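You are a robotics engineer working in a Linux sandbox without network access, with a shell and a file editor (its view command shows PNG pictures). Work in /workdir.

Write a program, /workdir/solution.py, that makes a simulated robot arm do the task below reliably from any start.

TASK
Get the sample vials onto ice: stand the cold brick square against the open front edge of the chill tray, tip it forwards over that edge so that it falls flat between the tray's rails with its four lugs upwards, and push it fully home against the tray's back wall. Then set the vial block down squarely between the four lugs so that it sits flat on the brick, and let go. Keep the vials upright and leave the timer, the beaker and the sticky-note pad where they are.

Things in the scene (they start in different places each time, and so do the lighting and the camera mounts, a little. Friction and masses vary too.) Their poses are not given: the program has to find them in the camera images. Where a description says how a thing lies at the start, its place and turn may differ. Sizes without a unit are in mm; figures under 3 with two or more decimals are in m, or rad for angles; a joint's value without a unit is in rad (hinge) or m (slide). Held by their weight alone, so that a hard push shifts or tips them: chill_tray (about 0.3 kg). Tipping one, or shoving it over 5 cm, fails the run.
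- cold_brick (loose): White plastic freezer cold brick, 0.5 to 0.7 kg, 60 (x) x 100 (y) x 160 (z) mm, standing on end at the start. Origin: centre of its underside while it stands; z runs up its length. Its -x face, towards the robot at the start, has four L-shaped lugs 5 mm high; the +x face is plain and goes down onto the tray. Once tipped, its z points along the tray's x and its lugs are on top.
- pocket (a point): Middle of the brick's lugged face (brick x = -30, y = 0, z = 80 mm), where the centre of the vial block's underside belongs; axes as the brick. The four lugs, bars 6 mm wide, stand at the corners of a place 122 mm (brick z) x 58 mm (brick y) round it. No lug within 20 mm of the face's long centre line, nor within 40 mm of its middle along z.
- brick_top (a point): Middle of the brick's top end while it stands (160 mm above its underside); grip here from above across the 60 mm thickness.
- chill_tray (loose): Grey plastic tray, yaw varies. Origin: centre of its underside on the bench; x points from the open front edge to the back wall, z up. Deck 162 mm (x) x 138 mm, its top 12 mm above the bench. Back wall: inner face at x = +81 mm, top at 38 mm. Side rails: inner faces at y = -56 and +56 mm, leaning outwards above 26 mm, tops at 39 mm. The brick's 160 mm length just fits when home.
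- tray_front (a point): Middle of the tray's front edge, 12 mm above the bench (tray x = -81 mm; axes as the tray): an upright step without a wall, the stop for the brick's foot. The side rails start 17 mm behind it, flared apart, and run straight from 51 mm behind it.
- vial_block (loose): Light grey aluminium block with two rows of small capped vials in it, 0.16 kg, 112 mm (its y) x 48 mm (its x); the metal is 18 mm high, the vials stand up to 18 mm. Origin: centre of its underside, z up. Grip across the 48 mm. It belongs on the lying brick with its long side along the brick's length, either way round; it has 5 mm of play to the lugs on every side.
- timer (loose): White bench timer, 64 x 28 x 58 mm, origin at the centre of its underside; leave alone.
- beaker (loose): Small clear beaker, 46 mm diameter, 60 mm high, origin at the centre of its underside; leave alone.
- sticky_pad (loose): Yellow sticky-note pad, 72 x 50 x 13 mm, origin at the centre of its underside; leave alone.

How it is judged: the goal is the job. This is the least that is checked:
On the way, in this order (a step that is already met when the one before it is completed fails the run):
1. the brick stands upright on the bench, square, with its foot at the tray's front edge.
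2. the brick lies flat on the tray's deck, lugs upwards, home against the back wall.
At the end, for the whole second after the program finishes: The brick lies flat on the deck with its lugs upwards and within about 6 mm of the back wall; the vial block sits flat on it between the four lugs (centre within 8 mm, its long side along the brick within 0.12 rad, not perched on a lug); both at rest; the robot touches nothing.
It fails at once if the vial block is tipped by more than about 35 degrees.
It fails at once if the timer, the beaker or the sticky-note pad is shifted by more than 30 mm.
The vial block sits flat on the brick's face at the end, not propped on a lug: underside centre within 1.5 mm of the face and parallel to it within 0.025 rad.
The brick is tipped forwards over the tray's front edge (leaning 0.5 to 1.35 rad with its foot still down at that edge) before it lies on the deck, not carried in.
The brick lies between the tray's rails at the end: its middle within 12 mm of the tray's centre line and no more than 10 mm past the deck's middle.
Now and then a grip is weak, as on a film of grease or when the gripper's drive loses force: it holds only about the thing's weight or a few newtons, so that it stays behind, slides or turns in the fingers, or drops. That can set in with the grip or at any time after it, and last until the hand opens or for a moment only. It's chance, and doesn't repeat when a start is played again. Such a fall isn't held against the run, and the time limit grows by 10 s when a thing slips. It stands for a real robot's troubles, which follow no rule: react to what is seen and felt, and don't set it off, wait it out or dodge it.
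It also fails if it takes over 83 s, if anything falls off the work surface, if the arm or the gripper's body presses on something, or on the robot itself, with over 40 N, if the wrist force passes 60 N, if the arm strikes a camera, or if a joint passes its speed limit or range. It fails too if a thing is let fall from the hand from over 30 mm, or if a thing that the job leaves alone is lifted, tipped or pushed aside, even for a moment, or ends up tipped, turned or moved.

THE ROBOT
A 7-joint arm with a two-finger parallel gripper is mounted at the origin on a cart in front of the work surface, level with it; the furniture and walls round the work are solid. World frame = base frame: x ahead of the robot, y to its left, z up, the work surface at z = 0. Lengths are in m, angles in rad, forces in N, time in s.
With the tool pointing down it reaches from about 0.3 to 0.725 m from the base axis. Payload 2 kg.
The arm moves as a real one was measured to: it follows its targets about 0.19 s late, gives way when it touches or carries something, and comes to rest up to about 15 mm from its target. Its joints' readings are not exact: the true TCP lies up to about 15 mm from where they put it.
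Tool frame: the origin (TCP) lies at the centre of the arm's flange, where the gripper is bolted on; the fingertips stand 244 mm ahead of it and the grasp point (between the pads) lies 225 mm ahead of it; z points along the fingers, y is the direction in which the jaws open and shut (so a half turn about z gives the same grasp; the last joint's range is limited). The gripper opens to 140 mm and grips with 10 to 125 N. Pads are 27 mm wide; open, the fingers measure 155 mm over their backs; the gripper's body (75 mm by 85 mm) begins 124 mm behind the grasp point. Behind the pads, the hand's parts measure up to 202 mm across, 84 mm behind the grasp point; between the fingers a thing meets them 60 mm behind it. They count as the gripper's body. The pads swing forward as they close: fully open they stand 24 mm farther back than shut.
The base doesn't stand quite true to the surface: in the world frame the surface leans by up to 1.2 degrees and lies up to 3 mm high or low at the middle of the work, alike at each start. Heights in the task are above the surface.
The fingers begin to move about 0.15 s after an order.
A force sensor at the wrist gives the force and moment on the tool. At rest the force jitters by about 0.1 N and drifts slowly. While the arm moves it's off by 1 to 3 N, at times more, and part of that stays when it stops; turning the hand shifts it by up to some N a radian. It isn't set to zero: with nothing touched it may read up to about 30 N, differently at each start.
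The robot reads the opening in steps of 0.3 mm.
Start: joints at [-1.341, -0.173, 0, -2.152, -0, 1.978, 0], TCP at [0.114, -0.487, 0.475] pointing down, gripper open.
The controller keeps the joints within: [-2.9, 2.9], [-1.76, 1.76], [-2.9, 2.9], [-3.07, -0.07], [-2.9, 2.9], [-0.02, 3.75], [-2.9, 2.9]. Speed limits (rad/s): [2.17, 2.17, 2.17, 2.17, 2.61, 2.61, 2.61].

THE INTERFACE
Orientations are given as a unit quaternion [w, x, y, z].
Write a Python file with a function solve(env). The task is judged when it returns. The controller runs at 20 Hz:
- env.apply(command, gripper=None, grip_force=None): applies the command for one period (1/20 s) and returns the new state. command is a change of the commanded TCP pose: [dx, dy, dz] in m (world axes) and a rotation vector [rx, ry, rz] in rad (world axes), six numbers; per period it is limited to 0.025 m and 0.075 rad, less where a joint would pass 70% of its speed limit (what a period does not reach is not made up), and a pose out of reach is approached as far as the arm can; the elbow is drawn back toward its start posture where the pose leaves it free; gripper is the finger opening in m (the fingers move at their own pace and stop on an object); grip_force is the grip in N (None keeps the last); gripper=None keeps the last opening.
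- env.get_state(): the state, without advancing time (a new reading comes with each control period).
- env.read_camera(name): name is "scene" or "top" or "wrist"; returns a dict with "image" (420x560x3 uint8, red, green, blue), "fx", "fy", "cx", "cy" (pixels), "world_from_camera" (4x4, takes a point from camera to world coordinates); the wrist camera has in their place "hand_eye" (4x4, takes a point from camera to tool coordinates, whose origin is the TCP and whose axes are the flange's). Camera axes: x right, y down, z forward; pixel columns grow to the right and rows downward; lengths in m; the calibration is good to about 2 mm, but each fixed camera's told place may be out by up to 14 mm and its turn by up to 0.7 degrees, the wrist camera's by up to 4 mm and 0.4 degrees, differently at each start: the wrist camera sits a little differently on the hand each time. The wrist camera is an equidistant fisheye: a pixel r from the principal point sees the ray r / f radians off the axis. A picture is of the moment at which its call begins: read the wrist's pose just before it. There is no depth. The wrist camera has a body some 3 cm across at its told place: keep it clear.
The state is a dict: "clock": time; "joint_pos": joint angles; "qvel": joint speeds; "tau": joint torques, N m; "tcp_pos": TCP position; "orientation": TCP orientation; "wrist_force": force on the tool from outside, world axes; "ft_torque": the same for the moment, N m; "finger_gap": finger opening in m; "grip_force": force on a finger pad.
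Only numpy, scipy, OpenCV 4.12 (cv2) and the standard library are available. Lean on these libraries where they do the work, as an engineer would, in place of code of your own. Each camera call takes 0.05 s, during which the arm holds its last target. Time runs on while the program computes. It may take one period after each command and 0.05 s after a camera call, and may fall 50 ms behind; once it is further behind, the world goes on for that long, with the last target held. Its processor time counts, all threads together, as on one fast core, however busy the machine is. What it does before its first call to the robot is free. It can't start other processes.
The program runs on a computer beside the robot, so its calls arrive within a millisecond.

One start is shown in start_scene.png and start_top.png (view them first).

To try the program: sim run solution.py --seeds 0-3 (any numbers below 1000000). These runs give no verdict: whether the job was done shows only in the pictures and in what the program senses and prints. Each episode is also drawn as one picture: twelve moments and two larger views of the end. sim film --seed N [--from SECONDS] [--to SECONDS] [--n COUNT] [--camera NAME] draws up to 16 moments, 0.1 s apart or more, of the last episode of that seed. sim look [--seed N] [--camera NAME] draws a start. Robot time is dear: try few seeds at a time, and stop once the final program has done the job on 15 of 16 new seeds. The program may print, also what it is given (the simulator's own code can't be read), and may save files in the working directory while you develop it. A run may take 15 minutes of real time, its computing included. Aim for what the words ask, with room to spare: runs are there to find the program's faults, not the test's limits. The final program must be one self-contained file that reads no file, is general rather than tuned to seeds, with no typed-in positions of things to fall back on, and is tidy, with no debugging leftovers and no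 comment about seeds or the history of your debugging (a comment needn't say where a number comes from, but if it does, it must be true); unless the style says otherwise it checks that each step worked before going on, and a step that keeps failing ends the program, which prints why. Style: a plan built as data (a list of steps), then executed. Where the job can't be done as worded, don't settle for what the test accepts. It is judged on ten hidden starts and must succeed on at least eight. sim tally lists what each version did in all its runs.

View /workdir/start_scene.png

View /workdir/start_top.png

```bash
cd /workdir; ls -la; sim --help; nproc; python3 -c "import sys;print(sys.version)"; pip list 2>/dev/null
```

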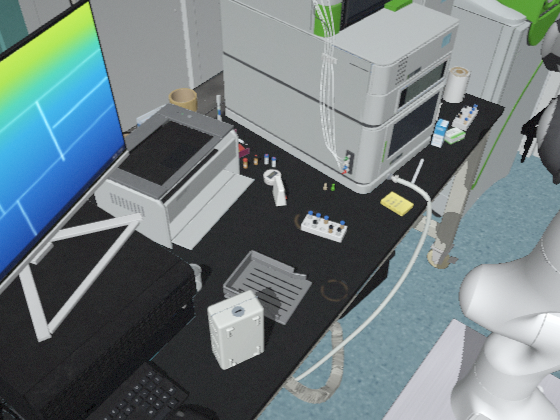

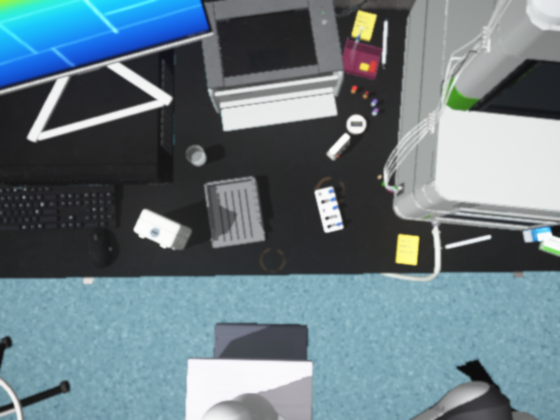

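```text
total 664
drwxr-xr-x  3 agent agent   4096 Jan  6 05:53 .
drwxr-xr-x 23 root  root    4096 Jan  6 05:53 ..
drwxr-xr-x  2 agent agent   4096 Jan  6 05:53 pics
-rw-r--r--  1 agent agent 398691 Jan  1  1970 start_scene.png
-rw-r--r--  1 agent agent 263108 Jan  1  1970 start_top.png
usage: sim [-h] {run,look,film,tally} ...

positional arguments:
  {run,look,film,tally}

options:
  -h, --help            show this help message and exit
4
3.13.15 (main, Aug  5 2026, 12:25:43) [GCC 15.3.0]
```

```bash
cd /workdir; for c in run look film tally; do sim $c --help; done; ls pics; python3 -c "import cv2,scipy,numpy;print(cv2.__version__,scipy.__version__,numpy.__version__)"; python3 -c "import matplotlib"; sim look --seed 1
```

```text
usage: sim run [-h] [--seeds SEEDS] [--film] program

positional arguments:
  program

options:
  -h, --help     show this help message and exit
  --seeds SEEDS
  --film
usage: sim look [-h] [--seed SEED] [--camera CAMERA]

options:
  -h, --help       show this help message and exit
  --seed SEED
  --camera CAMERA
usage: sim film [-h] [--seed SEED] [--from START] [--to STOP] [--n N]
                [--camera CAMERA]

options:
  -h, --help       show this help message and exit
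  --seed SEED
  --from START
  --to STOP
  --n N
  --camera CAMERA
usage: sim tally [-h] [program]

positional arguments:
  program

options:
  -h, --help  show this help message and exit
4.12.0 1.16.1 2.3.5
picture: /workdir/pics/look_1.png
Traceback (most recent call last):
  File "<string>", line 1, in <module>
    import matplotlib
ModuleNotFoundError: No module named 'matplotlib'
```

View /workdir/pics/look_1.png

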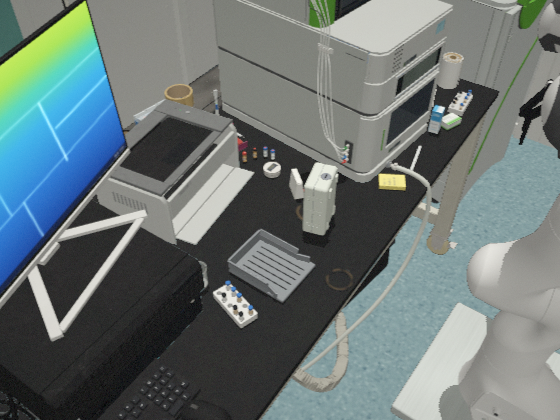

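```bash
cd /workdir; mkdir -p data; cat > cap.py <<'E'
import numpy as np, pickle, os, time
def solve(env):
    s=env.get_state()
    d={'state':s}
    for n in ('scene','top','wrist'):
        d[n]=env.read_camera(n)
    k=len([f for f in os.listdir('data') if f.startswith('cap')])
    name='data/cap_%d.pkl'%time.time_ns()
    pickle.dump(d,open(name,'wb'))
    print(name)
    np.set_printoptions(precision=4,suppress=True)
    print(s)
    for n in ('scene','top','wrist'):
        print(n,{k:v for k,v in d[n].items() if k!='image'})
E
sim run cap.py --seeds 0-7 | cut -c1-600 | head -150
```

```text
seed 0: ran (1.45 s)
  peaks (forces smoothed over 0.04 s; joint_speed as a share of its limit): {'wrist_N': 0.1, 'joint_speed': 0.0}
  printed:
    data/cap_1799214824539258813.pkl
    {'clock': 0.0, 'joint_pos': array([-1.341 , -0.1743,  0.0002, -2.151 , -0.    ,  1.9786,  0.    ]), 'qvel': array([-0.0023, -0.0011, -0.0018,  0.0001,  0.0008,  0.003 ,  0.0007]), 'tau': array([  0.087 , -24.9979,  -0.0557,  23.7058,   0.6599,   2.4909,
            -0.0348]), 'tcp_pos': array([ 0.114 , -0.4869,  0.4759]), 'orientation': array([ 0.0006,  0.7836, -0.6213,  0.0007]), 'wrist_force': array([  7.2818,  13.9714, -23.4005]), 'ft_torque': array([ 0.4691, -0.0139,  0.1359]), 'grip_force': 0.0, 'finger_gap': 0.139988}
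    scene {'fx': 574.0400577003455, 'fy': 574.0400577003455, 'cx': 281.0130964302327, 'cy': 217.43784935560842, 'world_from_camera': array([[-0.8336, -0.392 ,  0.3892, -0.0002],
           [-0.5522,  0.6106, -0.5677,  0.6917],
           [-0.0151, -0.6881, -0.7254,  1.0902],
           [ 0.    ,  0.    ,  0.    ,  1.    ]])}
    top {'fx': 546.6126700774569, 'fy': 546.6126700774569, 'cx': 280.9286128416045, 'cy': 200.16557082053868, 'world_from_camera': array([[-0.003 , -0.9941,  0.1082,  0.4282],
           [-1.    ,  0.0035,  0.0036, -0.0498],
           [-0.004 , -0.1082, -0.9941,  1.4242],
           [ 0.    ,  0.    ,  0.    ,  1.    ]])}
    wrist {'fx': 325.19226210127806, 'fy': 325.19226210127806, 'cx': 281.0544710586975, 'cy': 211.05328773239984, 'hand_eye': array([[ 0.0003,  0.9806,  0.1962, -0.0652],
           [-1.    ,  0.0003,  0.0001, -0.0065],
           [ 0.0001, -0.1962,  0.9806,  0.0192],
           [ 0.    ,  0.    ,  0.    ,  1.    ]])}
seed 1: ran (1.45 s)
  peaks (forces smoothed over 0.04 s; joint_speed as a share of its limit): {'wrist_N': 0.1, 'joint_speed': 0.0}
  printed:
    data/cap_1799214823391713006.pkl
    {'clock': 0.0, 'joint_pos': array([-1.341 , -0.1743,  0.0002, -2.151 ,  0.    ,  1.9786, -0.    ]), 'qvel': array([-0.002 , -0.0002,  0.0026,  0.002 ,  0.0011,  0.0013,  0.0014]), 'tau': array([  0.0903, -24.9735,  -0.044 ,  23.7347,   0.6816,   2.5002,
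            -0.0352]), 'tcp_pos': array([ 0.114 , -0.4869,  0.4759]), 'orientation': array([ 0.0006,  0.7836, -0.6213,  0.0007]), 'wrist_force': array([  2.0739, -13.3365,  -6.0346]), 'ft_torque': array([ 0.0311, -0.0238,  0.0477]), 'grip_force': 0.0, 'finger_gap': 0.139988}
    scene {'fx': 574.0400577003455, 'fy': 574.0400577003455, 'cx': 281.0130964302327, 'cy': 217.43784935560842, 'world_from_camera': array([[-0.8036, -0.4274,  0.4142,  0.0194],
           [-0.5952,  0.5825, -0.5536,  0.7124],
           [-0.0046, -0.6914, -0.7225,  1.0852],
           [ 0.    ,  0.    ,  0.    ,  1.    ]])}
    top {'fx': 546.6126700774569, 'fy': 546.6126700774569, 'cx': 280.9286128416045, 'cy': 200.16557082053868, 'world_from_camera': array([[-0.019 , -0.9962,  0.0844,  0.418 ],
           [-0.9998,  0.0194,  0.0039, -0.0574],
           [-0.0055, -0.0843, -0.9964,  1.4134],
           [ 0.    ,  0.    ,  0.    ,  1.    ]])}
    wrist {'fx': 325.19226210127806, 'fy': 325.19226210127806, 'cx': 281.0544710586975, 'cy': 211.05328773239984, 'hand_eye': array([[ 0.0003,  0.9806,  0.1962, -0.0652],
           [-1.    ,  0.0003,  0.0001, -0.0065],
           [ 0.0001, -0.1962,  0.9806,  0.0192],
           [ 0.    ,  0.    ,  0.    ,  1.    ]])}
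seed 2: ran (1.45 s)
  peaks (forces smoothed over 0.04 s; joint_speed as a share of its limit): {'wrist_N': 0.1, 'joint_speed': 0.0}
  printed:
    data/cap_1799214825083450380.pkl
    {'clock': 0.0, 'joint_pos': array([-1.341 , -0.1743,  0.0002, -2.151 , -0.    ,  1.9786,  0.    ]), 'qvel': array([ 0.0014,  0.0007,  0.0015, -0.0016,  0.0008,  0.0001,  0.0007]), 'tau': array([  0.0866, -24.9959,  -0.0804,  23.7055,   0.6666,   2.4925,
            -0.0611]), 'tcp_pos': array([ 0.114 , -0.4869,  0.4759]), 'orientation': array([ 0.0006,  0.7836, -0.6213,  0.0007]), 'wrist_force': array([ -0.5447,  -5.0679, -20.0863]), 'ft_torque': array([ 0.0856, -0.3067,  0.0738]), 'grip_force': 0.0, 'finger_gap': 0.139988}
    scene {'fx': 574.0400577003455, 'fy': 574.0400577003455, 'cx': 281.0130964302327, 'cy': 217.43784935560842, 'world_from_camera': array([[-0.8096, -0.4263,  0.4036, -0.0074],
           [-0.587 ,  0.588 , -0.5564,  0.6978],
           [-0.0001, -0.6874, -0.7263,  1.091 ],
           [ 0.    ,  0.    ,  0.    ,  1.    ]])}
    top {'fx': 546.6126700774569, 'fy': 546.6126700774569, 'cx': 280.9286128416045, 'cy': 200.16557082053868, 'world_from_camera': array([[-0.0306, -0.9936,  0.1088,  0.4116],
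           [-0.9994,  0.0319,  0.01  , -0.069 ],
           [-0.0134, -0.1084, -0.994 ,  1.4512],
           [ 0.    ,  0.    ,  0.    ,  1.    ]])}
    wrist {'fx': 325.19226210127806, 'fy': 325.19226210127806, 'cx': 281.0544710586975, 'cy': 211.05328773239984, 'hand_eye': array([[ 0.0003,  0.9806,  0.1962, -0.0652],
           [-1.    ,  0.0003,  0.0001, -0.0065],
           [ 0.0001, -0.1962,  0.9806,  0.0192],
           [ 0.    ,  0.    ,  0.    ,  1.    ]])}
seed 3: ran (1.45 s)
  peaks (forces smoothed over 0.04 s; joint_speed as a share of its limit): {'wrist_N': 0.1, 'joint_speed': 0.0}
  printed:
    data/cap_1799214824809913212.pkl
    {'clock': 0.0, 'joint_pos': array([-1.341 , -0.1743,  0.0002, -2.151 ,  0.    ,  1.9786,  0.    ]), 'qvel': array([ 0.0002,  0.0011, -0.0003, -0.0011, -0.0003, -0.0018,  0.0004]), 'tau': array([  0.1113, -24.9855,  -0.0677,  23.6833,   0.6659,   2.5066,
            -0.0301]), 'tcp_pos': array([ 0.114 , -0.4869,  0.4759]), 'orientation': array([ 0.0006,  0.7836, -0.6213,  0.0007]), 'wrist_force': array([ 6.5998, -0.0021,  0.6641]), 'ft_torque': array([-0.0075, -0.0885,  0.0484]), 'grip_force': 0.0, 'finger_gap': 0.139988}
    scene {'fx': 574.0400577003455, 'fy': 574.0400577003455, 'cx': 281.0130964302327, 'cy': 217.43784935560842, 'world_from_camera': array([[-0.7969, -0.4452,  0.4084,  0.0048],
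           [-0.6038,  0.566 , -0.5613,  0.7113],
           [ 0.0187, -0.6939, -0.7199,  1.0958],
           [ 0.    ,  0.    ,  0.    ,  1.    ]])}
    top {'fx': 546.6126700774569, 'fy': 546.6126700774569, 'cx': 280.9286128416045, 'cy': 200.16557082053868, 'world_from_camera': array([[-0.0122, -0.9957,  0.0917,  0.4258],
           [-0.9999,  0.0125,  0.0034, -0.0689],
           [-0.0045, -0.0917, -0.9958,  1.4443],
           [ 0.    ,  0.    ,  0.    ,  1.    ]])}
    wrist {'fx': 325.19226210127806, 'fy': 325.19226210127806, 'cx': 281.0544710586975, 'cy': 211.05328773239984, 'hand_eye': array([[ 0.0003,  0.9806,  0.1962, -0.0652],
           [-1.    ,  0.0003,  0.0001, -0.0065],
           [ 0.0001, -0.1962,  0.9806,  0.0192],
           [ 0.    ,  0.    ,  0.    ,  1.    ]])}
seed 4: ran (1.45 s)
  peaks (forces smoothed over 0.04 s; joint_speed as a share of its limit): {'wrist_N': 0.1, 'joint_speed': 0.0}
  printed:
    data/cap_1799214830067981947.pkl
    {'clock': 0.0, 'joint_pos': array([-1.341 , -0.1743,  0.0002, -2.151 ,  0.    ,  1.9786, -0.    ]), 'qvel': array([-0.0007, -0.0011, -0.0009,  0.0006,  0.0005, -0.0009,  0.0004]), 'tau': array([  0.0953, -25.0156,  -0.0765,  23.71  ,   0.6549,   2.5245,
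            -0.067 ]), 'tcp_pos': array([ 0.114 , -0.4869,  0.4759]), 'orientation': array([ 0.0006,  0.7836, -0.6213,  0.0007]), 'wrist_force': array([-16.4532,  -1.3984,  -4.964 ]), 'ft_torque': array([-0.0738,  0.4523,  0.1533]), 'grip_force': 0.0, 'finger_gap': 0.139988}
    scene {'fx': 574.0400577003455, 'fy': 574.0400577003455, 'cx': 281.0130964302327, 'cy': 217.43784935560842, 'world_from_camera': array([[-0.8095, -0.4324,  0.3971,  0.0105],
           [-0.587 ,  0.5822, -0.5626,  0.7196],
           [ 0.012 , -0.6885, -0.7251,  1.1141],
           [ 0.    ,  0.    ,  0.    ,  1.    ]])}
    top {'fx': 546.6126700774569, 'fy': 546.6126700774569, 'cx': 280.9286128416045, 'cy': 200.16557082053868, 'world_from_camera': array([[-0.038 , -0.9932,  0.1103,  0.4218],
           [-0.9993,  0.0379, -0.003 , -0.0603],
           [-0.0012, -0.1103, -0.9939,  1.4065],
           [ 0.    ,  0.    ,  0.    ,  1.    ]])}
    wrist {'fx': 325.19226210127806, 'fy': 325.19226210127806, 'cx': 281.0544710586975, 'cy': 211.05328773239984, 'hand_eye': array([[ 0.0003,  0.9806,  0.1962, -0.0652],
           [-1.    ,  0.0003,  0.0001, -0.0065],
           [ 0.0001, -0.1962,  0.9806,  0.0192],
           [ 0.    ,  0.    ,  0.    ,  1.    ]])}
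seed 5: ran (1.45 s)
  peaks (forces smoothed over 0.04 s; joint_speed as a share of its limit): {'wrist_N': 0.1, 'joint_speed': 0.0}
  printed:
    data/cap_1799214830991691728.pkl
    {'clock': 0.0, 'joint_pos': array([-1.341 , -0.1743,  0.0002, -2.151 ,  0.    ,  1.9786, -0.    ]), 'qvel': array([-0.0012, -0.0022,  0.0008,  0.    ,  0.0007, -0.0033, -0.0009]), 'tau': array([  0.1054, -25.0215,  -0.0543,  23.6721,   0.6505,   2.4865,
            -0.0249]), 'tcp_pos': array([ 0.114 , -0.4869,  0.4759]), 'orientation': array([ 0.0006,  0.7836, -0.6213,  0.0007]), 'wrist_force': array([  3.1871, -16.4295,  -3.2161]), 'ft_torque': array([-1.0971, -0.1022, -0.5512]), 'grip_force': 0.0, 'finger_gap': 0.139988}
    scene {'fx': 574.0400577003455, 'fy': 574.0400577003455, 'cx': 281.0130964302327, 'cy': 217.43784935560842, 'world_from_camera': array([[-0.8043, -0.4167,  0.4236,  0.0105],
           [-0.5942,  0.5664, -0.571 ,  0.7244],
           [-0.002 , -0.711 , -0.7032,  1.0882],
           [ 0.    ,  0.    ,  0.    ,  1.    ]])}
    top {'fx': 546.6126700774569, 'fy': 546.6126700774569, 'cx': 280.9286128416045, 'cy': 200.16557082053868, 'world_from_camera': array([[-0.0252, -0.9927,  0.1178,  0.399 ],
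           [-0.9997,  0.0254,  0.0005, -0.0618],
           [-0.0035, -0.1177, -0.993 ,  1.439 ],
           [ 0.    ,  0.    ,  0.    ,  1.    ]])}
    wrist {'fx': 325.19226210127806, 'fy': 325.19226210127806, 'cx': 281.0544710586975, 'cy': 211.05328773239984, 'hand_eye': array([[ 0.0003,  0.9806,  0.1962, -0.0652],
           [-1.    ,  0.0003,  0.0001, -0.0065],
           [ 0.0001, -0.1962,  0.9806,  0.0192],
           [ 0.    ,  0.    ,  0.    ,  1.    ]])}
seed 6: ran (1.45 s)
  peaks (forces smoothed over 0.04 s; joint_speed as a share of its limit): {'wrist_N': 0.1, 'joint_speed': 0.0}
  printed:
    data/cap_1799214830762772033.pkl
    {'clock': 0.0, 'joint_pos': array([-1.341 , -0.1743,  0.0002, -2.151 , -0.    ,  1.9786, -0.    ]), 'qvel': array([ 0.0001, -0.0013, -0.0006,  0.0008,  0.0001, -0.001 ,  0.0006]), 'tau': array([  0.1159, -24.9748,  -0.0547,  23.7101,   0.6397,   2.505 ,
            -0.0522]), 'tcp_pos': array([ 0.114 , -0.4869,  0.4759]), 'orientation': array([ 0.0006,  0.7836, -0.6213,  0.0007]), 'wrist_force': array([-7.2831, 18.6001,  2.0685]), 'ft_torque': array([ 0.5865,  0.2835, -0.4831]), 'grip_force': 0.0, 'finger_gap': 0.139988}
    scene {'fx': 574.0400577003455, 'fy': 574.0400577003455, 'cx': 281.0130964302327, 'cy': 217.43784935560842, 'world_from_camera': array([[-0.8203, -0.4003,  0.4086,  0.0196],
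           [-0.5717,  0.5951, -0.5647,  0.7262],
           [-0.0171, -0.6968, -0.717 ,  1.1145],
           [ 0.    ,  0.    ,  0.    ,  1.    ]])}
    top {'fx': 546.6126700774569, 'fy': 546.6126700774569, 'cx': 280.9286128416045, 'cy': 200.16557082053868, 'world_from_camera': array([[ 0.0269, -0.9941,  0.105 ,  0.4033],
           [-0.9996, -0.0264,  0.0061, -0.0785],
           [-0.0033, -0.1052, -0.9945,  1.4455],
           [ 0.    ,  0.    ,  0.    ,  1.    ]])}
    wrist {'fx': 325.19226210127806, 'fy': 325.19226210127806, 'cx': 281.0544710586975, 'cy': 211.05328773239984, 'hand_eye': array([[ 0.0003,  0.9806,  0.1962, -0.0652],
           [-1.    ,  0.0003,  0.0001, -0.0065],
           [ 0.0001, -0.1962,  0.9806,  0.0192],
           [ 0.    ,  0.    ,  0.    ,  1.    ]])}
seed 7: ran (1.45 s)
  peaks (forces smoothed over 0.04 s; joint_speed as a share of its limit): {'wrist_N': 0.1, 'joint_speed': 0.0}
  printed:
    data/cap_1799214831155599137.pkl
    {'clock': 0.0, 'joint_pos': array([-1.341 , -0.1743,  0.0002, -2.151 ,  0.    ,  1.9786, -0.    ]), 'qvel': array([ 0.0001,  0.0001,  0.002 , -0.0012,  0.0005,  0.0004, -0.0005]), 'tau': array([  0.1369, -25.0127,  -0.0951,  23.7326,   0.6531,   2.4647,
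            -0.033 ]), 'tcp_pos': array([ 0.114 , -0.4869,  0.4759]), 'orientation': array([ 0.0006,  0.7836, -0.6213,  0.0007]), 'wrist_force': array([  3.9106, -13.0617,   1.4435]), 'ft_torque': array([-0.3152, -0.1027, -0.1074]), 'grip_force': 0.0, 'finger_gap': 0.139988}
    scene {'fx': 574.0400577003455, 'fy': 574.0400577003455, 'cx': 281.0130964302327, 'cy': 217.43784935560842, 'world_from_camera': array([[-0.8096, -0.4106,  0.4195, -0.0163],
           [-0.587 ,  0.5724, -0.5725,  0.705 ],
           [-0.0051, -0.7098, -0.7044,  1.0823],
           [ 0.    ,  0.    ,  0.    ,  1.    ]])}
    top {'fx': 546.6126700774569, 'fy': 546.6126700774569, 'cx': 280.9286128416045, 'cy': 200.16557082053868, 'world_from_camera': array([[-0.0121, -0.9951,  0.0982,  0.4173],
           [-0.9997,  0.01  , -0.0217, -0.0527],
           [ 0.0206, -0.0985, -0.9949,  1.4122],
           [ 0.    ,  0.    ,  0.    ,  1.    ]])}
    wrist {'fx': 325.19226210127806, 'fy': 325.19226210127806, 'cx': 281.0544710586975, 'cy': 211.05328773239984, 'hand_eye': array([[ 0.0003,  0.9806,  0.1962, -0.0652],
           [-1.    ,  0.0003,  0.0001, -0.0065],
           [ 0.0001, -0.1962,  0.9806,  0.0192],
           [ 0.    ,  0.    ,  0.    ,  1.    ]])}
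8 run
```

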